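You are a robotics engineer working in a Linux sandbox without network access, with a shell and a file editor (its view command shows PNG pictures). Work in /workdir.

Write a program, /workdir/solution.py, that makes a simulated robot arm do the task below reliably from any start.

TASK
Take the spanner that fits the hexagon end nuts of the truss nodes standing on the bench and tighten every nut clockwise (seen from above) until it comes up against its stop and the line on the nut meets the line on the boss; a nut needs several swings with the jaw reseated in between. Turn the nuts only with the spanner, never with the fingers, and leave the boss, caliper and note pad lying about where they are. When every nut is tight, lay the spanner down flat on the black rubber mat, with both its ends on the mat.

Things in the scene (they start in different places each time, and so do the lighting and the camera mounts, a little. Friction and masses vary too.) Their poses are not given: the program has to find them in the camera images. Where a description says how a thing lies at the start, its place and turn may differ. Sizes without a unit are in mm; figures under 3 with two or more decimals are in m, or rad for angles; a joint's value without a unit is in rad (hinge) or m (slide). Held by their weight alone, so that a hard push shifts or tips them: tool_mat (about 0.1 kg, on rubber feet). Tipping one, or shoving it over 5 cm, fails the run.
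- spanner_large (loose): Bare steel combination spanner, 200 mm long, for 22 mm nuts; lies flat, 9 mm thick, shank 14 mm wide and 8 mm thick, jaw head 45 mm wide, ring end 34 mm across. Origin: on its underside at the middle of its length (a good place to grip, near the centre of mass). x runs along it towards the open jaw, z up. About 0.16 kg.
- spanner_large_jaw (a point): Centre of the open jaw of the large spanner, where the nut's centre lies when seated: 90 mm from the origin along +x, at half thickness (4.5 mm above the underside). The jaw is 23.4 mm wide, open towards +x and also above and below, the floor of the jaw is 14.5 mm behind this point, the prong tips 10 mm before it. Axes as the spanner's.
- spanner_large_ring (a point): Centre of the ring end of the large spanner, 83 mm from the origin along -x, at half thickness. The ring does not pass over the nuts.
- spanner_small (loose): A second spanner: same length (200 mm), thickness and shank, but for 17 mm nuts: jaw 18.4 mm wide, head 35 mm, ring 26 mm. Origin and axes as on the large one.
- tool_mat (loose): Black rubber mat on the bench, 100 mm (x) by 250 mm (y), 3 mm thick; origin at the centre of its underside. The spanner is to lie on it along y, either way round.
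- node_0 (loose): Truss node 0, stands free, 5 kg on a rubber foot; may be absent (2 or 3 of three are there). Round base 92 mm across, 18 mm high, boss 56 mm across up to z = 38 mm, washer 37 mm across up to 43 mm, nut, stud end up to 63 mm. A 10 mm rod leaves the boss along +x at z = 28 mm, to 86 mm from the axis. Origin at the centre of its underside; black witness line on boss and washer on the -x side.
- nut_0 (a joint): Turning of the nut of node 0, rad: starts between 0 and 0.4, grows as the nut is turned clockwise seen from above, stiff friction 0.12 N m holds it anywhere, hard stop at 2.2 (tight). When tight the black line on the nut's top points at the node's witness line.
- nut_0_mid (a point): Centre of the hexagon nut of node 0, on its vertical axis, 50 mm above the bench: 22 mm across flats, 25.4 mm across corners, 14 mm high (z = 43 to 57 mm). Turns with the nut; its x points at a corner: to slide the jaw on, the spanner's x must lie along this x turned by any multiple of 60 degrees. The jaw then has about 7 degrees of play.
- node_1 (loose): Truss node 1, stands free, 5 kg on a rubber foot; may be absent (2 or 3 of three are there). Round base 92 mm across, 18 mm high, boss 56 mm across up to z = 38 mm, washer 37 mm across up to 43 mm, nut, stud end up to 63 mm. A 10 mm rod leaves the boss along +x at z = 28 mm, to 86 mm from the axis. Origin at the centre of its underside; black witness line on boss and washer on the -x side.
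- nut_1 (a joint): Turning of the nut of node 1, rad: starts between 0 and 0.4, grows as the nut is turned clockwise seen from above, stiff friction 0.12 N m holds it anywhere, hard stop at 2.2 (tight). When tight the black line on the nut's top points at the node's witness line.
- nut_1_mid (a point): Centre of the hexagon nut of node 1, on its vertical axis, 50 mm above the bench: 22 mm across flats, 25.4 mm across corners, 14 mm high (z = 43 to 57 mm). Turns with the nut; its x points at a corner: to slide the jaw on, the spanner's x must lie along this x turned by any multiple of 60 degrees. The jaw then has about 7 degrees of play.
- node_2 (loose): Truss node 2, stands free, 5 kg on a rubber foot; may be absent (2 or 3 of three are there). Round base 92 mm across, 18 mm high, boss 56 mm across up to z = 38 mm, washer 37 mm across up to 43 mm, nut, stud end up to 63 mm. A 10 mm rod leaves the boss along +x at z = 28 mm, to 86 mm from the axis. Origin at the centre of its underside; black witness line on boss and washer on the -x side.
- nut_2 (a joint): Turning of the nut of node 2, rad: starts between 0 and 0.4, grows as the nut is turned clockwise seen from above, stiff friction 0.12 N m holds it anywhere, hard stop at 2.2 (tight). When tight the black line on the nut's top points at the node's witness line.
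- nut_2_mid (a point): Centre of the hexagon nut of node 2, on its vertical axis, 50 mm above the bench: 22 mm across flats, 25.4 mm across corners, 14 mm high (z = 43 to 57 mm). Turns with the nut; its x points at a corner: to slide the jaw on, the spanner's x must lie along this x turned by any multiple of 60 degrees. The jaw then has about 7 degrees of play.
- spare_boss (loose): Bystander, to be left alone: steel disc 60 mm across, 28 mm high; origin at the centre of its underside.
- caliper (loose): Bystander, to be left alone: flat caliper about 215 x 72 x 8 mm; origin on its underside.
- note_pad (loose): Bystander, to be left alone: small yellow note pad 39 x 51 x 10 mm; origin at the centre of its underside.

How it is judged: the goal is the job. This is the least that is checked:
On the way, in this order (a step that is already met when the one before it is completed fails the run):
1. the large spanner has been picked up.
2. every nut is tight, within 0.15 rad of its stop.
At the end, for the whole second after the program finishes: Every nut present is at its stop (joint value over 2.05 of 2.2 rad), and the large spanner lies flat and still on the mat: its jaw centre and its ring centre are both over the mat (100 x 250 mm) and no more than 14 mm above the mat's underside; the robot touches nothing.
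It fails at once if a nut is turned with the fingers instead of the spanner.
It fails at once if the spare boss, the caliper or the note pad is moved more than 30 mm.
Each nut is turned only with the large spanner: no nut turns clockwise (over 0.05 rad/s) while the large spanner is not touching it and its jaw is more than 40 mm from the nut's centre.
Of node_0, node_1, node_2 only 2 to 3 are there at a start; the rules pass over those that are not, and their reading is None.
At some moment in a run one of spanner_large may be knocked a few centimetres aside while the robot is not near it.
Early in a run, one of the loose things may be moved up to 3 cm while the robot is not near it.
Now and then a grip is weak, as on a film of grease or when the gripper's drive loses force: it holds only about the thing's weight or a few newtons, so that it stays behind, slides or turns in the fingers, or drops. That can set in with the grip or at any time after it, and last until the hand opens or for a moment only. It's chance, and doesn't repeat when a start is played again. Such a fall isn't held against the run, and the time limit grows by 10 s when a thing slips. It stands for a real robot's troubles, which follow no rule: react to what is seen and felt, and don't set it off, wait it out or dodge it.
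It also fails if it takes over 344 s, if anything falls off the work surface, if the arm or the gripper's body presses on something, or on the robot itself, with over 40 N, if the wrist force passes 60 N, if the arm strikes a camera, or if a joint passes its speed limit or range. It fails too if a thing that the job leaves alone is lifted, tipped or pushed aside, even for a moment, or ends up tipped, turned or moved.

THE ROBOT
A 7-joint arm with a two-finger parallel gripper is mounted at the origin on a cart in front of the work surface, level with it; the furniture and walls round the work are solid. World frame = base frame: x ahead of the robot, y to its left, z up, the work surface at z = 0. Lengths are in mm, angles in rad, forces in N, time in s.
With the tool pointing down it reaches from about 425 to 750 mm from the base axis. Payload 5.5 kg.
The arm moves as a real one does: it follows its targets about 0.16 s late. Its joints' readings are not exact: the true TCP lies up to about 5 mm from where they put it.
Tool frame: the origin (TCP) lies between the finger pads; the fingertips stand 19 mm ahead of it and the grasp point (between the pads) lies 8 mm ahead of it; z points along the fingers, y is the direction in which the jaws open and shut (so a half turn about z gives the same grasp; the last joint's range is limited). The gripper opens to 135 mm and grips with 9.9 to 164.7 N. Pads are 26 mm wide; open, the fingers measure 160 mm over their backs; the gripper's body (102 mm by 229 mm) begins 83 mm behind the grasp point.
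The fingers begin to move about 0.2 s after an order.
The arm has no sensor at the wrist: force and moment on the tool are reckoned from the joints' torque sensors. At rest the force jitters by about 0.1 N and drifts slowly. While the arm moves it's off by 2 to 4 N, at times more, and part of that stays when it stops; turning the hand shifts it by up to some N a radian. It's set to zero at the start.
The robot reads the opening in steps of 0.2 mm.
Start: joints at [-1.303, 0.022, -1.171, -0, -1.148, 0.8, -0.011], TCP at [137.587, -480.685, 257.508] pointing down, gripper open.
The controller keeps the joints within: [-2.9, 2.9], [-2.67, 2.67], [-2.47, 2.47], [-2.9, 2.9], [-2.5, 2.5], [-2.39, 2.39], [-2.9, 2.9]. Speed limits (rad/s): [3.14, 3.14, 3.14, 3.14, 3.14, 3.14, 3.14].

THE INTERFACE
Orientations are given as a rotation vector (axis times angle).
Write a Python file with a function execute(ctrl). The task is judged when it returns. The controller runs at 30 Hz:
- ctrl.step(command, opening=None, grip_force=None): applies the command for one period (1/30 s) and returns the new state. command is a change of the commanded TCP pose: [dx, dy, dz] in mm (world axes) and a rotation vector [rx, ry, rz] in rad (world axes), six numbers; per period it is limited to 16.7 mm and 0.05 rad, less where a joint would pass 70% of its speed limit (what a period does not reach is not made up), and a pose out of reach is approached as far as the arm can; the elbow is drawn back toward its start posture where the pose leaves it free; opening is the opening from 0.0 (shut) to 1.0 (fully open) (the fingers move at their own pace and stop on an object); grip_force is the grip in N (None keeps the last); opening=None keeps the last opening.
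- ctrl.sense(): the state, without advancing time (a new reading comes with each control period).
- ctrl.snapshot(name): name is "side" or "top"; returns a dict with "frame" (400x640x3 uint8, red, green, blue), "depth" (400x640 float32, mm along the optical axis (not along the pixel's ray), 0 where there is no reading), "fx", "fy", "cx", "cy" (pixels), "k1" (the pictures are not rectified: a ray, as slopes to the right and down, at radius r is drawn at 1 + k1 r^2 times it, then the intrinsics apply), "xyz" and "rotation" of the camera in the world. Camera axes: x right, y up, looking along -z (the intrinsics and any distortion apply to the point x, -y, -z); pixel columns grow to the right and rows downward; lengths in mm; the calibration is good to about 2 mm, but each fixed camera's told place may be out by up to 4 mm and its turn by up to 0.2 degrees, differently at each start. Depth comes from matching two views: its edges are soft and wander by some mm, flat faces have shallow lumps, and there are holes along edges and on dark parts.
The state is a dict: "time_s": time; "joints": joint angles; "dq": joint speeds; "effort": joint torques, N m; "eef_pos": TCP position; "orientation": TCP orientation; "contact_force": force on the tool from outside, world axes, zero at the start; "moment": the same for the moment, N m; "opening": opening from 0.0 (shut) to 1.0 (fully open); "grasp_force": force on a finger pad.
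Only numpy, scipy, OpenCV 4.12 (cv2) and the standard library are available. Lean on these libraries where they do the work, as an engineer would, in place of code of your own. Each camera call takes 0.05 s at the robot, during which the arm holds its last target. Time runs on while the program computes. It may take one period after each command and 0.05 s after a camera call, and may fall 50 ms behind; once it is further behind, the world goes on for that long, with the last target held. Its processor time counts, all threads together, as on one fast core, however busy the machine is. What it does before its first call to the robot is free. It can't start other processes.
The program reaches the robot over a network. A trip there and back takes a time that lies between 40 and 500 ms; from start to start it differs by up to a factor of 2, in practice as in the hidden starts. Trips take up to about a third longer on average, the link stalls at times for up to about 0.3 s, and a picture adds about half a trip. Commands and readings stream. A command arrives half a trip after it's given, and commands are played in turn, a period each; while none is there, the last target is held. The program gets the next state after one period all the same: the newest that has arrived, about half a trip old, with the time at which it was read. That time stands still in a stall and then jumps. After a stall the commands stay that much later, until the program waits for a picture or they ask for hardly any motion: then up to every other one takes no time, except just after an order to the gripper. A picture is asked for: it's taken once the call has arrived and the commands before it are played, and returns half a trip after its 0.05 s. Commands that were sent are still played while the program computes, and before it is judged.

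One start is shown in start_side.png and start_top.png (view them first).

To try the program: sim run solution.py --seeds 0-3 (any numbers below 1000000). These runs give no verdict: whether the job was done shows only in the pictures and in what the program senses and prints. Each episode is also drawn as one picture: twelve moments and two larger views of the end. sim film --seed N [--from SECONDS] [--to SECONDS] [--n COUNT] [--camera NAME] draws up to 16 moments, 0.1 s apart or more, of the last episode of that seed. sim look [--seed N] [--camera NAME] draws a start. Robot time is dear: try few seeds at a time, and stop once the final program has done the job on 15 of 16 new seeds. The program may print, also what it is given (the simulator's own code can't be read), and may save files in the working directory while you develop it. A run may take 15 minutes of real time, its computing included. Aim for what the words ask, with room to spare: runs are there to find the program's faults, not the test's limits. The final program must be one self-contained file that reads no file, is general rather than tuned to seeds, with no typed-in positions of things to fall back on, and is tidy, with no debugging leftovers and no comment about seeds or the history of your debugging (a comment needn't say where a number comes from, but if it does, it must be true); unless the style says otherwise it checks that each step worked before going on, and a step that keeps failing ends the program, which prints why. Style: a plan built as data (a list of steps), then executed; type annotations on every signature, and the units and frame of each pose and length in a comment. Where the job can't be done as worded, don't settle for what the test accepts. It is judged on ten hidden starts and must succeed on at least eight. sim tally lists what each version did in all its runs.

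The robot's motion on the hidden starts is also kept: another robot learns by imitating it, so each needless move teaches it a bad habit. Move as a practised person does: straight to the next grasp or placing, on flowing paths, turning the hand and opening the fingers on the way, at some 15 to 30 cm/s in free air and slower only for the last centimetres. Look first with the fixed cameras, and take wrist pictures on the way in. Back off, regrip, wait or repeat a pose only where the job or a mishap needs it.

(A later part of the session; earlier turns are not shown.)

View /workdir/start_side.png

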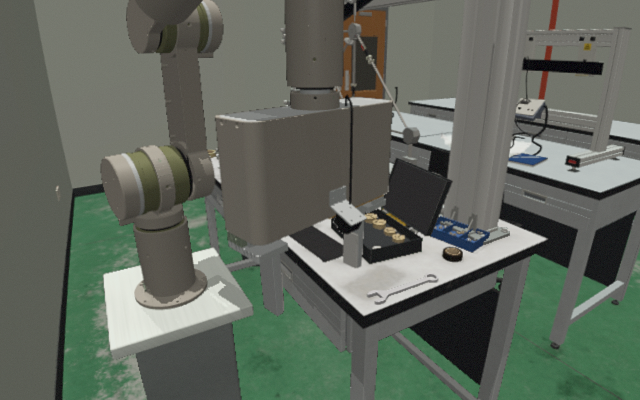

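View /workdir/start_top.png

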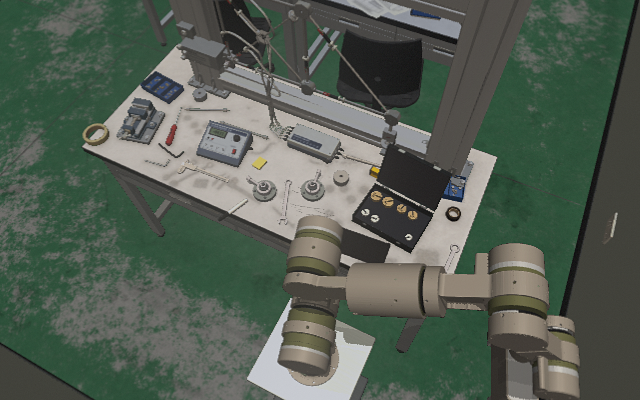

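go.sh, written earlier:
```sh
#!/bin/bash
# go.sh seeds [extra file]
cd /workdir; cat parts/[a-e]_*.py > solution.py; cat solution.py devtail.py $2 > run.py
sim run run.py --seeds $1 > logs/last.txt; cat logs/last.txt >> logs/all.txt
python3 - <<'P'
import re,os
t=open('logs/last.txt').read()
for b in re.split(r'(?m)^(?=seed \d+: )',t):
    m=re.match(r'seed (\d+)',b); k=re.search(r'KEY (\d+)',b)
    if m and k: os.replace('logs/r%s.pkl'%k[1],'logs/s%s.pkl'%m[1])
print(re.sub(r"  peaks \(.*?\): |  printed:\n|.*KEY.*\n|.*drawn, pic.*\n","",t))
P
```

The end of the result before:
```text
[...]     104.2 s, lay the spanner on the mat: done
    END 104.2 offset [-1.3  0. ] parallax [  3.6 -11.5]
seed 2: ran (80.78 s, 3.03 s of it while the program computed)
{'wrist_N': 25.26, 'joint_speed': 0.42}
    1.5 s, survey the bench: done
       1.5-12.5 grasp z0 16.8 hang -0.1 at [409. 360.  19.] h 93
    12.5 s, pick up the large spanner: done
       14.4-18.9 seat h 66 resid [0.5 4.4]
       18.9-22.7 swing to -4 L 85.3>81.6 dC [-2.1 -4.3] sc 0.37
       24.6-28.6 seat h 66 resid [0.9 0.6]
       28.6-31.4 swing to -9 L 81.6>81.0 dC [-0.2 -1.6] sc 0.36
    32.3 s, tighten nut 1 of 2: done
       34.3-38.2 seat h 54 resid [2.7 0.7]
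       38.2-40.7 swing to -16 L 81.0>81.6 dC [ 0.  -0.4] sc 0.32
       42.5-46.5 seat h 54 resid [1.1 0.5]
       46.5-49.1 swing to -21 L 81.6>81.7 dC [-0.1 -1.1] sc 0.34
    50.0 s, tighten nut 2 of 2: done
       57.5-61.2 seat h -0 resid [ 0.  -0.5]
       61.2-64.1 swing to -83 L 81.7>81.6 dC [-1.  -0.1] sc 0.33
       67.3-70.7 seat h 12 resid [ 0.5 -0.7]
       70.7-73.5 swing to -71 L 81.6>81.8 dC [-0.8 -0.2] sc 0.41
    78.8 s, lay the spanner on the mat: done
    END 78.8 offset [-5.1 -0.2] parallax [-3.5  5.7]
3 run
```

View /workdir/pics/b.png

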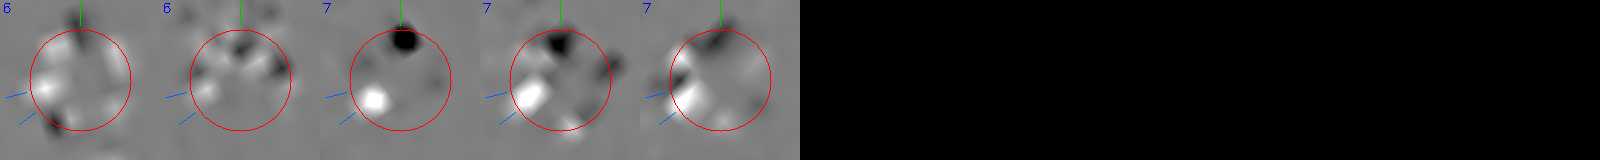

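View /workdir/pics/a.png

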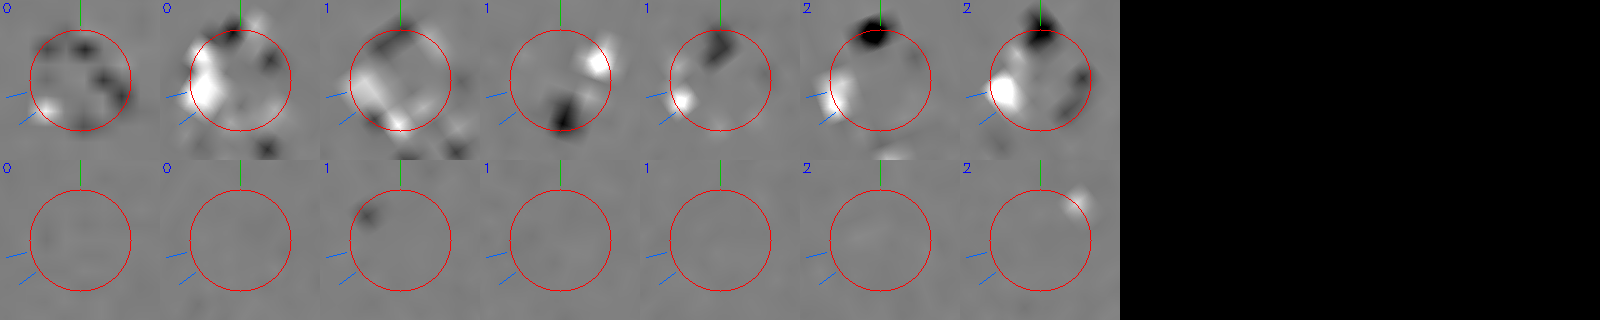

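```bash
cd /workdir; cat > t9.py <<'E'
import pickle,glob,time,sys
exec(''.join(open(f).read() for f in sorted(glob.glob('parts/[a-e]_*.py'))))
for f in sorted(glob.glob('d3/s*')):
    d=pickle.load(open(f,'rb')); top=View(d['look'][0]); detail=top.detail(100)
    for body in find_nodes(top):
        headings = np.linspace(-np.pi, np.pi, 72, endpoint=False)
        rods = body.xy + np.linspace(55, 80, 8)[:, None, None] * unit(headings).T
        raised = cv2.remap(np.where(top.height < 45, top.height, 0), top.pixels(np.insert(rods, 2, 30, -1)), None, cv2.INTER_LINEAR)
        profile = ndimage.gaussian_filter1d(raised.mean(0), 1, mode="wrap")
        ridge=profile-np.maximum(np.roll(profile,4),np.roll(profile,-4))
        o=[]
        for k in range(4):
            h=body.heading+k*np.pi/2; i=int(round((wrap(h)+np.pi)/2/np.pi*72))%72
            o.append('%3.0f %3.0f %.2f %.2f |'%(profile[i],ridge[i],slide(top,detail,ROD,replace(body,heading=h),(1,1)).score,slide(top,detail,NODE,replace(body,heading=h),(1,1)).score))
        print(f[3:6],'%4.0f'%np.degrees(body.heading),*o,'ridge max %.0f at %.0f'%(ridge.max(),np.degrees(headings[ridge.argmax()])))
E
python3 t9.py
```

```text
s00  120  14   9 0.27 0.69 |   6   0 0.00 0.64 |  -1  -1 0.00 0.67 |   1  -3 0.08 0.68 | ridge max 9 at 120
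s00 -115  23  14 0.26 0.73 |  -2  -4 0.00 0.66 |   4  -1 0.00 0.66 |  -1  -4 0.02 0.65 | ridge max 15 at -120
s01  172  13   7 0.37 0.71 |   1 -13 0.00 0.59 |   1  -0 0.00 0.61 |  -5  -1 0.01 0.61 | ridge max 13 at -120
s01 -133   4   2 0.00 0.68 |  -1  -5 0.00 0.70 |  10   9 0.14 0.65 |   1  -2 0.03 0.69 | ridge max 12 at 50
s01   82  13  11 0.05 0.67 |   1   3 0.00 0.66 |   3  -1 0.00 0.66 |   3   2 0.00 0.64 | ridge max 17 at 85
s02 -174  15   7 0.35 0.44 |  -1  -2 0.00 0.36 |   9   0 0.05 0.32 |  -6  -2 0.01 0.37 | ridge max 12 at -170
s02 -102  18  15 0.40 0.56 |   3   1 0.00 0.47 |  -2  -3 0.00 0.47 |   5   1 0.00 0.46 | ridge max 15 at -100
s03    4  17  18 0.14 0.62 |  -2  -3 0.01 0.63 |   0   1 0.00 0.61 |  -2  -5 0.00 0.61 | ridge max 18 at 5
s03  127  10  12 0.21 0.63 |  -1  -3 0.00 0.60 |   1  -2 0.00 0.62 |  -5  -5 0.03 0.64 | ridge max 12 at 125
s03  -89  15   1 0.00 0.62 |  15   9 0.13 0.61 |   0  -2 0.00 0.60 |   4   2 0.00 0.59 | ridge max 9 at 0
s04  129  18  15 0.31 0.71 |  -3  -1 0.00 0.68 |  -5  -5 0.00 0.71 |  -6   0 0.11 0.72 | ridge max 15 at 130
s04 -157  16  13 0.19 0.74 |  10   8 0.00 0.65 |  -0   0 0.07 0.69 |  -1  -1 0.01 0.69 | ridge max 13 at -155
s05  -60  17  12 0.40 0.58 |  -0  -4 0.01 0.54 |  -2   0 0.00 0.50 |   4  -0 0.00 0.52 | ridge max 13 at -65
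s05 -118  13  11 0.34 0.61 |  -4  -2 0.00 0.55 |  -0  -1 0.01 0.55 |   2  -3 0.01 0.55 | ridge max 14 at -115
s06 -165  24  18 0.26 0.75 |  -0  -3 0.00 0.68 | -13  -8 0.01 0.69 |  -4  -1 0.02 0.68 | ridge max 18 at -165
s06  -86  20   3 0.01 0.75 |  11  12 0.11 0.76 |  -1  -4 0.02 0.77 |   6  -3 0.00 0.74 | ridge max 14 at 10
s07   -6  13  14 0.13 0.57 |   3  -4 0.00 0.57 |  -1  -4 0.02 0.57 |  -4  -4 0.01 0.59 | ridge max 14 at 0
s07  -18  16  15 0.19 0.53 |  -4  -6 0.00 0.53 |   2  -4 0.00 0.52 |   3  -4 0.00 0.54 | ridge max 15 at -20
s07 -111  17   9 0.33 0.53 |  -4  -3 0.00 0.48 |   0   1 0.01 0.48 |  -3  -5 0.01 0.47 | ridge max 16 at -105
s08   90  11  14 0.25 0.59 |   2  -2 0.00 0.56 |  -2  -7 0.01 0.55 |   2   1 0.00 0.59 | ridge max 14 at 95
s08   46  18  13 0.22 0.70 |  -2  -5 0.07 0.70 |   2  -3 0.02 0.68 |   1  -1 0.01 0.70 | ridge max 13 at 45
s09 -137  12   9 0.30 0.58 |  -5   1 0.01 0.51 |  -2  -2 0.03 0.51 |   2   1 0.00 0.51 | ridge max 10 at -140
s09   -7   4   1 0.00 0.52 |  -3  -2 0.00 0.52 |   0   2 0.05 0.51 |   6  -0 0.00 0.51 | ridge max 3 at -105
s09  130  13   7 0.39 0.65 |   3   0 0.00 0.57 |   5   3 0.04 0.59 |   5  -1 0.02 0.61 | ridge max 12 at 135
s10   10  14  15 0.10 0.74 |  -0  -3 0.00 0.77 |  -0  -2 0.00 0.75 |  -1  -3 0.00 0.76 | ridge max 15 at 5
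s10 -156  14   9 0.32 0.73 |  -1   0 0.00 0.65 |  -4  -1 0.00 0.67 |   1   1 0.07 0.66 | ridge max 10 at -150
s10  -67  17  13 0.45 0.69 |  -1  -0 0.01 0.66 |   4   1 0.01 0.65 |   1   1 0.00 0.63 | ridge max 16 at -60
s11  158  15   9 0.40 0.57 |  -4  -0 0.01 0.46 |  -5  -0 0.01 0.49 |  -5  -2 0.00 0.49 | ridge max 14 at 155
s11  163  13  12 0.40 0.50 |   1  -3 0.06 0.41 |  -2  -1 0.00 0.41 |  10   4 0.05 0.37 | ridge max 12 at 170
s12  -75  13   4 0.35 0.69 |  -3  -2 0.00 0.68 |   0  -2 0.01 0.67 |   5  -2 0.00 0.63 | ridge max 10 at -80
s12 -163   9   5 0.31 0.64 |  15  -5 0.01 0.60 |   2   0 0.05 0.60 |  -4  -1 0.00 0.60 | ridge max 9 at -160
s13 -111  12   8 0.50 0.75 |  -0  -4 0.00 0.56 |  -2  -2 0.00 0.66 |   0  -3 0.00 0.65 | ridge max 8 at -110
s13  -70   8  11 0.39 0.73 |  -2  -2 0.00 0.73 |  -0  -1 0.00 0.72 |  -1  -0 0.01 0.70 | ridge max 11 at -70
s14   -9  15  12 0.20 0.70 |  -1  -5 0.00 0.70 |  -3  -7 0.00 0.69 |   5  -0 0.00 0.69 | ridge max 12 at -15
s14  -92  14  10 0.53 0.74 |  -7  -3 0.00 0.65 |  -6  -1 0.00 0.65 |   2  -2 0.00 0.64 | ridge max 12 at -95
s15  -59  16  12 0.27 0.71 |  10   2 0.01 0.70 |   0  -3 0.01 0.70 |   3   0 0.00 0.66 | ridge max 12 at -60
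s15  -86  19  15 0.39 0.72 |  -5  -1 0.00 0.71 |  -5  -3 0.01 0.70 |   1   0 0.00 0.67 | ridge max 15 at -85
```

```bash
cd /workdir; python3 - <<'E'
from ed import sub
sub('b_vision.py',('def find_nodes','def find_mat'),'''def find_nodes(top: View) -> list[Pose]:
    """The truss nodes, headed along their rods: lone towers in the depth picture that also look like a node."""
    smooth = cv2.GaussianBlur(np.clip(top.height, -20, 90), (0, 0), 2)
    around = ndimage.percentile_filter(smooth[::4, ::4], 30, 9).repeat(4, 0).repeat(4, 1)
    peaks = (smooth == ndimage.maximum_filter(smooth, 15)) & (smooth - around > 30) & (smooth < 75) & (around < 14)
    peaks &= on_bench(top.points[..., :2])
    detail = top.detail(100)
    bodies: list[Pose] = []
    for xy, tall in zip(top.points[peaks, :2], (smooth - around)[peaks]):
        body = slide(top, detail, NODE_BODY, Pose(xy, 0.0), (18, 18))
        disc = slide(top, detail, SPARE_BOSS, Pose(xy, 0.0), (18, 18))
        print('      cand',xy.round(),'%.0f %.2f %.2f'%(tall,body.score,disc.score))
        if body.score > 0.3 and tall + 25 * (body.score - disc.score) > 42 and all(np.linalg.norm(body.xy - b.xy) > 60 for b in bodies):
            bodies.append(body)
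    return [find_rod(top, detail, body) for body in bodies]


def find_rod(top: View, detail: Array, body: Pose) -> Pose:
    """A node's pose with the heading of its rod: a ridge in the depth picture, which the bolts on the base agree with."""
    headings = np.linspace(-np.pi, np.pi, 72, endpoint=False)
    spokes = np.insert(body.xy + np.linspace(55, 80, 8)[:, None, None] * unit(headings).T, 2, 30, -1)
    heights = cv2.remap(np.minimum(top.height, 33), top.pixels(spokes), None, cv2.INTER_LINEAR)
    profile = ndimage.gaussian_filter1d(heights.mean(0), 1, mode="wrap")
    ridge = profile - (np.roll(profile, 4) + np.roll(profile, -4)) / 2  # mm
    crests = np.flatnonzero(ridge == ndimage.maximum_filter1d(ridge, 7, mode="wrap"))
    options = []
    for k in crests[np.argsort(-ridge[crests])[:4]]:
        pose = fit(top, detail, NODE, replace(body, heading=headings[k]), (2, 2), 0.05, 2)
        rod, bolts = (slide(top, detail, part, pose, (1, 1)).score for part in (ROD, BOLTS))
        options.append((ridge[k] / 10 + 4 * rod + 4 * bolts, pose))
        print('            %4.0f %4.0f: %.1f = %.0f %.2f %.2f'%(np.degrees(headings[k]),np.degrees(pose.heading),options[-1][0],ridge[k],rod,bolts),end='')
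    print()
    return max(options, key=lambda option: option[0])[1]


''',"NODE_BODY = ","SPARE_BOSS = (Prism((circle(30), circle(5)), 0, 28, 0),)\nNODE_BODY = ")
E
cat > t9.py <<'E'
import pickle,glob,time,sys
exec(''.join(open(f).read() for f in sorted(glob.glob('parts/[a-e]_*.py'))))
for f in sorted(glob.glob('d3/s*')):
    print(f); find_nodes(View(pickle.load(open(f,'rb'))['look'][0]))
E
python3 t9.py | sed 's/     */  | /g' | awk '{printf "%s%s", (/cand/?"":"\n"), $0}'
```

```text

d3/s00.pkl  | cand [623. 357.] 47 0.61 0.16  | cand [502. 508.] 45 0.62 0.10
  | 120  120: 3.3 = 12 0.27 0.26  | 50   54: 0.4 = 4 0.00 0.00  | 15   16: 0.4 = 4 0.00 0.00  | 175  169: 0.3 = 2 0.01 0.03
  | -115 -115: 3.8 = 18 0.26 0.23  | 15   21: 0.4 = 4 0.00 0.00  | 115  109: 0.6 = 4 0.07 0.00  | -180 -180: 0.2 = 2 0.00 0.00
d3/s01.pkl  | cand [727. 428.] 45 0.13 0.06  | cand [748. 299.] 45 0.20 0.27  | cand [619. 334.] 45 0.60 0.15  | cand [530. 210.] 41 0.67 0.15  | cand [419. 360.] 45 0.67 0.12
  | -120 -126: 1.6 = 13 0.06 0.00  | 175  171: 3.6 = 13 0.36 0.22  | -20  -14: 1.1 = 2 0.00 0.24  | 15   21: 0.1 = 1 0.00 0.00
  | 50   44: 3.3 = 14 0.16 0.32  | -135 -133: 1.7 = 3 0.00 0.35  | 115  121: 0.3 = 3 0.00 0.00  | -25  -28: 0.5 = 3 0.04 0.03
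  | 85   82: 3.4 = 18 0.05 0.34  | 165  171: 1.6 = 3 0.01 0.32  | 5   -1: 1.1 = 3 0.02 0.17  | -140 -138: 0.3 = 3 0.01 0.00
d3/s02.pkl  | cand [603. 177.] 48 0.34 0.15  | cand [504. 323.] 52 0.44 0.17
  | -170 -176: 3.2 = 14 0.35 0.10  | 15  | 9: 2.5 = 10 0.11 0.29  | 55   49: 0.3 = 3 0.01 0.00  | -50  -56: 0.2 = 2 0.01 0.00
  | -100 -102: 4.3 = 18 0.41 0.22  | 175  171: 1.4 = 3 0.01 0.27  | 110  104: 0.2 = 2 0.00 0.00  | -15   -9: 1.3 = 2 0.01 0.27
d3/s03.pkl  | cand [725. 437.] 52 0.16 0.06  | cand [505. 416.] 50 0.61 0.16  | cand [528. 263.] 51 0.56 0.14  | cand [560. 153.] 50 0.57 0.12
  | 5  | 6: 2.9 = 18 0.15 0.12  | 55   61: 1.3 = 6 0.17 0.00  | -125 -131: 0.5 = 3 0.04 0.00  | 120  114: 0.2 = 2 0.02 0.00
  | 125  127: 3.8 = 14 0.22 0.39  | 175  169: 0.8 = 5 0.03 0.03  | 55   61: 0.5 = 5 0.00 0.00  | -40  -46: 0.8 = 2 0.04 0.12
  | 0   -0: 3.4 = 14 0.11 0.40  | -130 -124: 1.2 = 11 0.01 0.00  | -85  -89: 2.0 = 4 0.00 0.41  | -180 -180: 1.8 = 2 0.00 0.40
d3/s04.pkl  | cand [726. 448.] 50 0.20 0.05  | cand [554. 400.] 45 0.65 0.19  | cand [618. 249.] 44 0.62 0.15
  | 130  128: 3.7 = 16 0.31 0.24  | -80  -74: 0.3 = 3 0.00 0.00  | -20  -21: 0.2 = 2 0.01 0.00  | 20   19: 0.2 = 1 0.03 0.00
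  | -160 -157: 3.3 = 14 0.19 0.29  | -65  -65: 1.9 = 8 0.00 0.27  | 30   24: 1.8 = 4 0.07 0.27  | 70   64: 0.3 = 3 0.00 0.00
d3/s05.pkl  | cand [727. 300.] 50 0.24 0.07  | cand [501. 442.] 49 0.49 0.14  | cand [569. 291.] 43 0.53 0.10
  | -60  -61: 4.5 = 17 0.39 0.32  | 60   57: 0.4 = 4 0.00 0.00  | -130 -128: 0.2 = 2 0.00 0.00  | 120  121: 1.5 = 1 0.00 0.36
  | -115 -118: 4.1 = 14 0.34 0.32  | -170 -174: 0.7 = 5 0.00 0.07  | 15   16: 0.7 = 3 0.00 0.09  | -70  -64: 0.4 = 3 0.04 0.00
d3/s06.pkl  | cand [762. 454.] 44 0.16 0.12  | cand [567. 277.] 52 0.64 0.11  | cand [599. 150.] 45 0.73 0.17
  | -165 -165: 4.2 = 18 0.26 0.34  | 45   39: 0.7 = 5 0.06 0.00  | -20  -14: 0.5 = 5 0.00 0.01  | -90  -84: 0.3 = 3 0.00 0.01
  | 10  | 4: 3.2 = 15 0.12 0.30  | 50   44: 1.4 = 10 0.11 0.00  | -90  -86: 2.0 = 8 0.01 0.30  | 170  164: 1.0 = 4 0.00 0.14
d3/s07.pkl  | cand [732. 420.] 42 0.14 0.05  | cand [506. 433.] 46 0.52 0.19  | cand [600. 173.] 44 0.44 0.19  | cand [532. 290.] 50 0.45 0.14
  | 0   -6: 3.9 = 15 0.13 0.49  | -140 -146: 0.5 = 5 0.01 0.00  | 100  104: 0.4 = 4 0.00 0.00  | 145  151: 0.3 = 3 0.00 0.00
  | -20  -19: 4.0 = 17 0.19 0.37  | 30   27: 1.2 = 6 0.15 0.00  | 150  156: 1.1 = 6 0.00 0.14  | -85  -91: 0.5 = 4 0.01 0.00
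  | -105 -111: 3.8 = 16 0.35 0.20  | 175  169: 1.0 = 4 0.00 0.14  | 105  102: 0.4 = 3 0.04 0.00  | 15  | 9: 0.2 = 2 0.00 0.00
d3/s08.pkl  | cand [564. 382.] 50 0.54 0.16  | cand [637. 178.] 44 0.66 0.15
  | 95   89: 3.7 = 15 0.25 0.29  | -60  -54: 0.7 = 7 0.02 0.00  | -115 -114: 0.5 = 4 0.03 0.00  | 5   -1: 1.4 = 3 0.00 0.29
  | 45   46: 3.6 = 17 0.22 0.27  | 115  121: 0.5 = 3 0.03 0.00  | -95  -89: 0.6 = 3 0.07 0.00  | -155 -161: 0.4 = 3 0.02 0.00
d3/s09.pkl  | cand [738. 437.] 51 0.16 0.06  | cand [512. 490.] 42 0.48 0.13  | cand [573. 359.] 36 0.52 0.54  | cand [660. 171.] 46 0.57 0.28
  | -140 -137: 3.2 = 10 0.33 0.23  | -105 -111: 0.3 = 3 0.01 0.00  | 10   16: 0.9 = 2 0.17 0.00  | 130  133: 1.1 = 2 0.00 0.23
  | 135  129: 3.9 = 15 0.39 0.20  | -60  -54: 0.8 = 5 0.00 0.07  | 85   79: 0.4 = 2 0.02 0.01  | -130 -136: 1.1 = 2 0.01 0.20
d3/s10.pkl  | cand [743. 449.] 47 0.15 0.12  | cand [667. 182.] 44 0.74 0.14  | cand [493. 517.] 41 0.65 0.07  | cand [527. 346.] 41 0.62 0.09
  | 10   10: 3.6 = 16 0.10 0.41  | 145  139: 0.5 = 2 0.05 0.02  | -110 -104: 0.4 = 2 0.02 0.02  | 55   49: 0.3 = 2 0.00 0.03
  | -150 -156: 4.2 = 12 0.32 0.42  | -75  -69: 2.0 = 3 0.00 0.43  | 85   91: 0.3 = 3 0.00 0.01  | 115  113: 2.3 = 3 0.07 0.44
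  | -60  -66: 5.1 = 17 0.42 0.44  | 105  111: 1.4 = 3 0.01 0.26  | -10   -4: 0.4 = 2 0.05 0.00  | -165 -159: 1.3 = 2 0.00 0.26
d3/s11.pkl  | cand [727. 422.] 46 0.13 0.06  | cand [567. 385.] 49 0.45 0.10  | cand [584. 199.] 42 0.38 0.14
  | 155  158: 4.2 = 15 0.41 0.27  | -65  -59: 1.1 = 9 0.00 0.05  | 30   30: 0.8 = 3 0.08 0.04  | 65   71: 1.5 = 1 0.00 0.34
  | 165  163: 5.2 = 16 0.41 0.49  | 80   74: 3.0 = 7 0.05 0.53  | -145 -145: 0.6 = 2 0.00 0.10  | -125 -123: 0.1 = 1 0.00 0.00
d3/s12.pkl  | cand [736. 450.] 53 0.18 0.06  | cand [607. 397.] 45 0.63 0.15  | cand [642. 152.] 47 0.52 0.08
  | -80  -74: 3.6 = 14 0.36 0.20  | 120  126: 0.3 = 2 0.01 0.00  | -5  -11: 0.2 = 2 0.00 0.00  | -150 -149: 0.2 = 1 0.02 0.00
  | -160 -163: 4.1 = 12 0.32 0.41  | -60  -66: 1.1 = 9 0.00 0.06  | -90  -91: 0.3 = 3 0.00 0.00  | -120 -118: 0.3 = 2 0.02 0.00
d3/s13.pkl  | cand [624. 340.] 53 0.61 0.11  | cand [483. 382.] 45 0.67 0.12
  | -110 -111: 4.2 = 11 0.51 0.27  | 15   19: 0.5 = 4 0.00 0.03  | -160 -164: 0.7 = 4 0.04 0.05  | 120  114: 0.5 = 3 0.06 0.00
  | -70  -70: 4.2 = 11 0.39 0.39  | -115 -121: 0.5 = 4 0.02 0.00  | 60   56: 0.4 = 4 0.00 0.00  | 120  114: 1.2 = 2 0.00 0.26
d3/s14.pkl  | cand [752. 453.] 47 0.17 0.14  | cand [724. 303.] 37 0.16 0.15  | cand [649. 218.] 39 0.63 0.08  | cand [518. 250.] 46 0.62 0.06
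  | -10   -9: 3.9 = 16 0.21 0.39  | 35   29: 0.7 = 5 0.05 0.00  | -165 -165: 0.5 = 5 0.00 0.00  | 60   66: 0.4 = 3 0.01 0.03
  | -95  -92: 5.0 = 14 0.54 0.36  | 90   91: 2.1 = 3 0.00 0.46  | 130  124: 0.3 = 3 0.00 0.00  | -25  -19: 0.3 = 2 0.00 0.02
d3/s15.pkl  | cand [520. 474.] 44 0.66 0.16  | cand [607. 210.] 50 0.67 0.13
  | -60  -59: 3.6 = 15 0.27 0.27  | 35   29: 1.7 = 7 0.00 0.24  | -140 -146: 1.0 = 2 0.00 0.20  | 80   86: 0.5 = 2 0.00 0.07
  | -85  -87: 4.2 = 17 0.39 0.24  | 150  156: 0.2 = 2 0.00 0.00  | 70   64: 0.2 = 2 0.00 0.00  | -170 -176: 1.1 = 1 0.00 0.24
```

```bash
cd /workdir; python3 - <<'E'
from ed import sub
sub('b_vision.py',
("    for xy, tall in zip","    return [find_rod"),'''    for xy in top.points[peaks, :2]:
        body, disc = (slide(top, detail, shape, Pose(xy, 0.0), (18, 18)) for shape in (NODE_BODY, SPARE_BOSS))
        rim = cv2.remap(top.height, top.pixels(np.insert(body.xy + circle(42), 2, 18, -1)[None]), None, cv2.INTER_LINEAR)
        if (body.score > max(0.25, disc.score + 0.08) and np.percentile(rim, 75) < 35
                and all(np.linalg.norm(body.xy - other.xy) > 60 for other in bodies)):
            bodies.append(body)
''',
("        print('            %4","    return max(options, key=lambda option: option[0])[1]"),"")
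sub('c_plan.py',"FIRST_GAP, NEXT_GAP = 40.0, 29.0  # mm from the jaw's centre to the nut's before a first and a later seating",
"FIRST_GAP = 40.0  # mm from the jaw's centre to the nut's when the jaw is lowered beside it\nCLEAR_GAP = 31.0  # mm between them when the spanner swings back")
sub('e_job.py',
"NEXT_GAP + 3","CLEAR_GAP","NEXT_GAP","CLEAR_GAP",
"following.start, 10)[1:]]\n","following.start, 10)[1:]]\n                legs.append(Leg(self.place_jaw(centre, following.start, 22), following.start, 40.0, PITCH))\n",
"        arm.glide(self.carry(self.place_jaw(centre, heading, FIRST_GAP - 5 * self.gauged), heading, PITCH))\n",
'''        legs = self.carry(self.place_jaw(centre, heading, FIRST_GAP), heading, PITCH)
        arm.glide([*legs, Leg(self.place_jaw(centre, heading, 27 if self.gauged else 33), heading, 40.0, PITCH)])
''',
"        arm.hold(lambda: np.linalg.norm(arm.now.tcp - arm.tcp) < 5, 1.5)\n        rest, first = arm.force(5)","        arm.hold(lambda: np.linalg.norm(arm.now.tcp - arm.tcp) < 8, 1.5)\n        rest, first = arm.force(5)",
"if reached[0] < -30 and abs(along) < 3:\n                rest = rest + 0.1 *","if reached[0] < (-21 if self.gauged else -29) and abs(along) < 4:\n                rest = rest + 0.15 *",
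"arm.readings[first:][-12:]","arm.readings[first:][-9:]","recent = [r for r in arm.readings[first:][-9:]]","recent = arm.readings[first:][-9:]",
"len(recent) == 12 and reached[0] - jaw_at(recent[0])[0] < 0.5","len(recent) == 9 and reached[0] - jaw_at(recent[0])[0] < 0.5",
"depth = min(depth + PERIOD * float(np.clip(1.2 * (16 + along), -4, 16)), reached[0] + 6)",
"depth = min(depth + PERIOD * float(np.clip(1.4 * (16 + along), -4, 20)), max(depth, reached[0] + 6))",
"        arm.glide([Leg(arm.tcp + (0, 0, 130), arm.heading, 180.0)])\n",'''        expected = Pose(self.mat.xy + (1 - SIDE_SHARE) * self.parallax, arm.heading, MAT_Z)
        arm.glide([Leg(arm.tcp + (0, 0, 130), arm.heading, 180.0)])
        side = View(arm.ctrl.snapshot("side"))
        lying = fit(side, side.changes(self.views[1]), LARGE, expected, (40, 40), 0.06, 2)
        mat = find_mat([side]) or expected
        ends = turned(lying.xy + np.outer((JAW, -83), unit(lying.heading)) - mat.xy, -mat.heading)
        print("   DBG lay", round(lying.score, 2), ends.round().tolist(), mat is expected)
        if lying.score < 0.25 or (np.abs(ends) > (118, 43)).any():
            raise StepFailed("the spanner is not seen lying on the mat")
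''',
"3.0 * on_mat","MAT_Z * on_mat","ATTEMPTS = 4","MAT_Z = 3.0  # mm, world height of the mat's top\nATTEMPTS = 4",
)
E
python3 - <<'E'
import pickle,glob
exec(''.join(open(f).read() for f in sorted(glob.glob('parts/[a-e]_*.py'))))
print([len(find_nodes(View(pickle.load(open(f,'rb'))['look'][0]))) for f in sorted(glob.glob('d3/s*'))])
E
cat > x_drop.py <<'E'
# forced drops: open the fingers slightly at a chosen phase, once per run
_st={'n':0,'left':0,'done':False}
def HOOK(rec,cmd,op,gf):
    if not rec.pics or _st['done']: return cmd,op,gf
    key=int(-1000*rec.pics[0][3]['xyz'][0]); phase,when=[('swing',50),('tighten',35),('seat',75),('swing',140)][key%4]
    if rec.log and rec.log[-1][3]==phase: _st['n']+=1
    if _st['n']>=when:
        if _st['left']==0: print('   FORCED DROP in',phase,rec.job.arm.now.time)
        _st['left']+=1; _st['done']=_st['left']>8
        return cmd,17/135,gf
    return cmd,op,gf
E
./go.sh 3-5 x_drop.py
```

```text
[2, 3, 2, 3, 2, 2, 2, 3, 2, 2, 3, 2, 2, 2, 2, 2]
seed 3: stopped at 38.98 s: the force at the wrist passed 60 N (38.98 s, 4.22 s of it while the program computed)
{'wrist_N': 60.73, 'joint_speed': 0.47}
    1.4 s, survey the bench: done
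       1.4-12.3 grasp z0 16.9 hang -0.1 at [ 457. -230.   19.] h -169
    12.3 s, pick up the large spanner: done
       16.8-21.5 seat h 48 resid [4.5 0.1]
       21.5-25.1 swing to -22 L 85.3>88.7 dC [-0.2  1.5] sc 0.79
       27.0-31.2 seat h 48 resid [3.2 2.7]
       FORCED DROP in swing 32.3667
         dbg (array([569.55757464, 156.54677879,  88.66740784]), 0.7940367802333244)
    32.7 s, tighten nut 1 of 3: the grip gave way (0 N at 15.8 mm)
seed 4: ran (115.38 s, 13.66 s of it while the program computed)
{'wrist_N': 37.89, 'joint_speed': 0.41}
    1.4 s, survey the bench: done
    the spanner has moved by 18 mm
       1.4-13.2 grasp z0 16.8 hang -0.1 at [418. 308.  19.] h 123
    13.2 s, pick up the large spanner: done
    13.4 s, tighten nut 1 of 2: the grip gave way (11 N at 13.8 mm)
       DBG moved Pose(xy=array([345.37238245, -12.59470333]), heading=np.float64(4.861461203418409), z=20.0, slope=-0.2, score=0.31732288002967834) Pose(xy=array([415.53848272, 305.83824322]), heading=2.133977703512759, z=0.0, slope=0.0, score=np.float64(0.9985593436156435))
       21.3-32.7 grasp z0 16.8 hang -0.1 at [422. 294.  19.] h 122
    32.9 s, tighten nut 1 of 2: the grip gave way (11 N at 14.0 mm)
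       DBG moved Pose(xy=array([400.79761268, -39.7793762 ]), heading=np.float64(4.874660014369077), z=20.0, slope=-0.2, score=0.20976638793945312) Pose(xy=array([412.39356633, 303.67148689]), heading=2.1287003113515093, z=0.0, slope=0.0, score=np.float64(0.998145304428436))
       41.4-53.0 grasp z0 16.8 hang -0.1 at [403. 317.  19.] h 122
       FORCED DROP in tighten 53.6167
    54.0 s, tighten nut 1 of 2: the grip gave way (0 N at 15.8 mm)
       DBG moved Pose(xy=array([456.82802419,  79.01420695]), heading=np.float64(1.3220576940508197), z=20.0, slope=-0.2, score=0.2116539478302002) Pose(xy=array([423.12695403, 306.61773965]), heading=2.0952348837684736, z=0.0, slope=0.0, score=np.float64(1.0074280326645837))
       61.8-73.3 grasp z0 16.8 hang -0.1 at [422. 308.  19.] h 120
       75.5-79.0 seat h 117 resid [2.2 1.4]
       79.0-82.6 swing to 50 L 85.3>87.9 dC [-0.8  0.7] sc 0.33
       84.6-87.1 seat h 119 resid [ 1.7 -0.7]
       87.1-89.8 swing to 42 L 87.9>88.4 dC [ 0.9 -0.9] sc 0.42
    90.6 s, tighten nut 1 of 2: done
       92.2-94.8 seat h 11 resid [0.3 0. ]
       94.8-97.2 swing to -56 L 88.4>87.6 dC [-1.7 -1.1] sc 0.48
       99.3-101.8 seat h 14 resid [ 1.2 -0.4]
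       101.8-104.5 swing to -64 L 87.6>87.6 dC [-1.9 -1. ] sc 0.59
    105.3 s, tighten nut 2 of 2: done
       DBG lay 0.34 [[-90.0, -2.0], [83.0, -2.0]] False
    110.6 s, lay the spanner on the mat: done
    END 110.6 offset [1.8 3.9] parallax [ 1.8 -1. ]
seed 5: ran (78.57 s, 13.24 s of it while the program computed)
{'wrist_N': 28.8, 'joint_speed': 0.29}
    1.6 s, survey the bench: done
       1.6-13.1 grasp z0 16.7 hang -0.1 at [444. 351.  19.] h 119
    13.1 s, pick up the large spanner: done
       FORCED DROP in seat 17.5167
    17.9 s, tighten nut 1 of 2: the grip gave way (0 N at 15.4 mm)
       DBG moved Pose(xy=array([443.31763683, 348.77367124]), heading=np.float64(2.0921469405252267), z=0, slope=0, score=0.7817033529281616) None
    39.1 s, tighten nut 1 of 2: the fingers closed to 0.4 mm, not on the shank
       DBG moved Pose(xy=array([443.34239964, 348.73505835]), heading=np.float64(2.091828286239895), z=0, slope=0, score=0.780777096748352) None
    55.5 s, tighten nut 1 of 2: the fingers closed to 0.4 mm, not on the shank
       DBG moved Pose(xy=array([443.3522393, 348.7639464]), heading=np.float64(2.091958742355626), z=0, slope=0, score=0.778640627861023) None
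    72.1 s, tighten nut 1 of 2: the fingers closed to 0.4 mm, not on the shank
    Giving up: could not tighten nut 1 of 2 in 4 attempts.
    END 72.6 offset [0. 0.] parallax [2.8 9.4]
3 run
```

```bash
cd /workdir; ls logs; python3 - <<'E'
import pickle,numpy as np
log=pickle.load(open('logs/s4.pkl','rb'))[0]
for t0 in (13.0,32.5): print([(round(l[2]['time_s'],2),round(l[2]['grasp_force'],1),round(l[2]['opening']*135,1),round(l[2]['eef_pos'][2],1)) for l in log if t0<l[2]['time_s']<t0+1.3][::2])
E
sim film --seed 3 --from 31 --to 39 --n 12; cat > lk.py <<'E'
import pickle,sys
from ortho import *
rows=[]
for s in sys.argv[1:]:
    s,k=s.split(':'); pics=pickle.load(open('logs/s%s.pkl'%s,'rb'))[1]; P=[p for p in pics if p[2]=='go_to_lookout'][2*int(k):2*int(k)+2]
    rows.append(np.hstack([cv2.resize(P[0][3]['frame'][145:265,200:400],None,fx=4,fy=4,interpolation=cv2.INTER_CUBIC),cv2.resize(P[1][3]['frame'][160:280,210:410],None,fx=4,fy=4,interpolation=cv2.INTER_CUBIC)]))
cv2.imwrite('pics/a.png',np.vstack(rows)[...,::-1])
E
python3 lk.py 5:1
```

View /workdir/pics/a.png

```text
all.txt
e1.pkl
e2.pkl
e3.pkl
e3free.pkl
e4.pkl
g2.txt
g3.txt
last.txt
mat6.pkl
s0.pkl
s1.pkl
s2.pkl
s3.pkl
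s4.pkl
s5.pkl
s6.pkl
s7.pkl
[(13.01, 13.5, 36.6, np.float64(16.7)), (13.07, 12.1, 26.7, np.float64(16.7)), (13.12, 12.1, 15.4, np.float64(16.7)), (13.21, 50.5, 13.6, np.float64(16.7)), (13.28, 50.5, 13.6, np.float64(16.7)), (13.33, 54.7, 13.6, np.float64(16.7)), (13.38, 14.0, 13.8, np.float64(16.7)), (13.47, 9.0, 14.0, np.float64(16.7)), (13.54, 8.3, 14.0, np.float64(16.7)), (13.6, 7.6, 14.0, np.float64(16.7)), (13.65, 1.8, 14.0, np.float64(17.0)), (13.73, 4.8, 13.8, np.float64(20.7)), (13.81, 0.0, 7.7, np.float64(25.4)), (13.88, 0.0, 2.0, np.float64(29.5)), (13.94, 0.0, 0.4, np.float64(34.8)), (14.0, 0.0, 0.4, np.float64(41.0)), (14.07, 0.0, 0.4, np.float64(51.4)), (14.14, 0.0, 0.4, np.float64(62.0)), (14.18, 0.0, 0.4, np.float64(68.7)), (14.28, 0.0, 0.4, np.float64(82.3))]
[(32.54, 12.3, 38.8, np.float64(16.7)), (32.61, 13.9, 28.3, np.float64(16.7)), (32.67, 11.4, 17.0, np.float64(16.7)), (32.74, 51.4, 13.6, np.float64(16.7)), (32.8, 51.4, 13.6, np.float64(16.7)), (32.87, 38.6, 13.6, np.float64(16.7)), (32.93, 11.3, 14.0, np.float64(16.7)), (33.01, 8.7, 14.0, np.float64(16.7)), (33.06, 8.2, 14.0, np.float64(16.7)), (33.13, 6.5, 14.0, np.float64(16.7)), (33.2, 1.3, 14.0, np.float64(17.2)), (33.26, 2.5, 14.0, np.float64(18.6)), (33.34, 6.0, 13.8, np.float64(22.4)), (33.4, 0.0, 6.5, np.float64(26.3)), (33.48, 0.0, 1.4, np.float64(33.5)), (33.52, 0.0, 0.6, np.float64(38.6)), (33.6, 0.0, 0.4, np.float64(51.0)), (33.64, 0.0, 0.4, np.float64(57.8)), (33.73, 0.0, 0.4, np.float64(72.8))]
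picture: /workdir/pics/part_1_3.png
```

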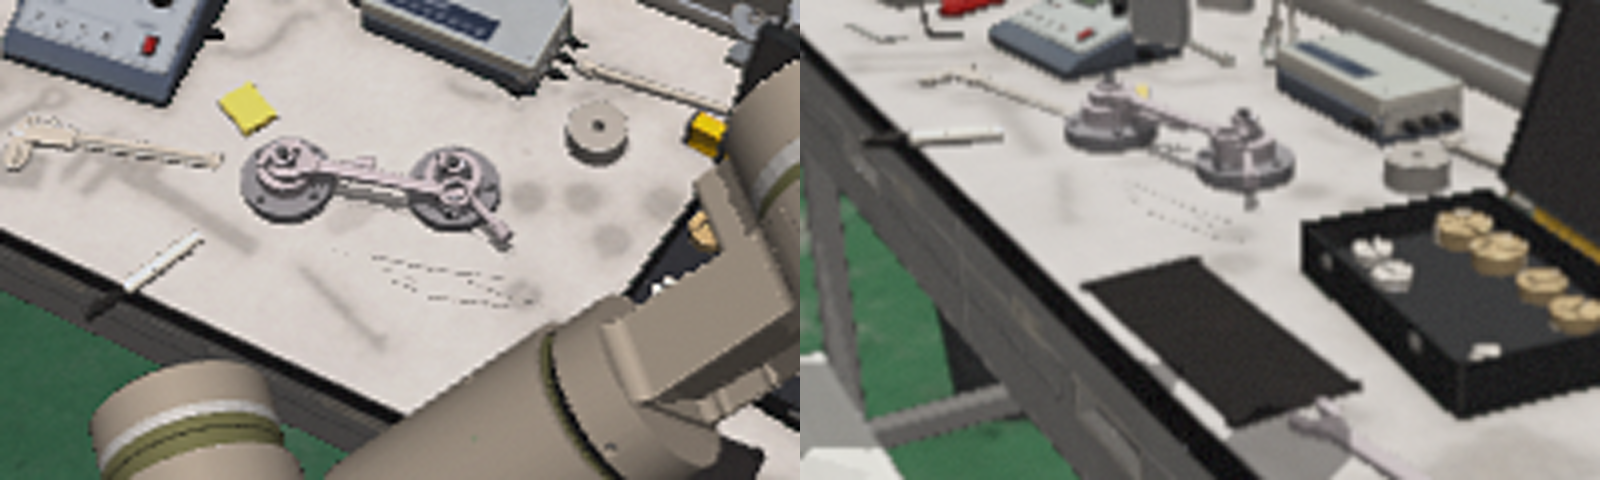

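View /workdir/pics/part_1_3.png

```bash
cd /workdir; python3 pl.py logs/s3.pkl 16 40
```

View /workdir/pics/p.png

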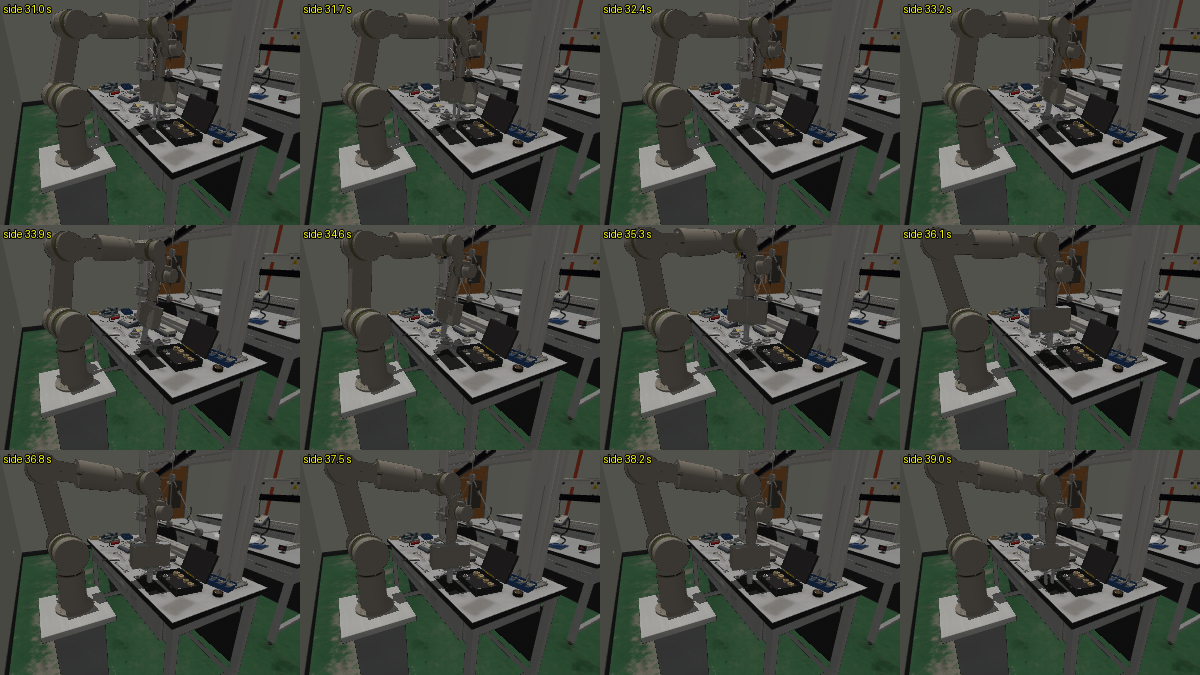

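```text
tighten@16.0 seat@16.9 swing@21.6 tighten@25.1 seat@27.1 swing@31.3 recover@32.8 put_on_mat@34.0
```

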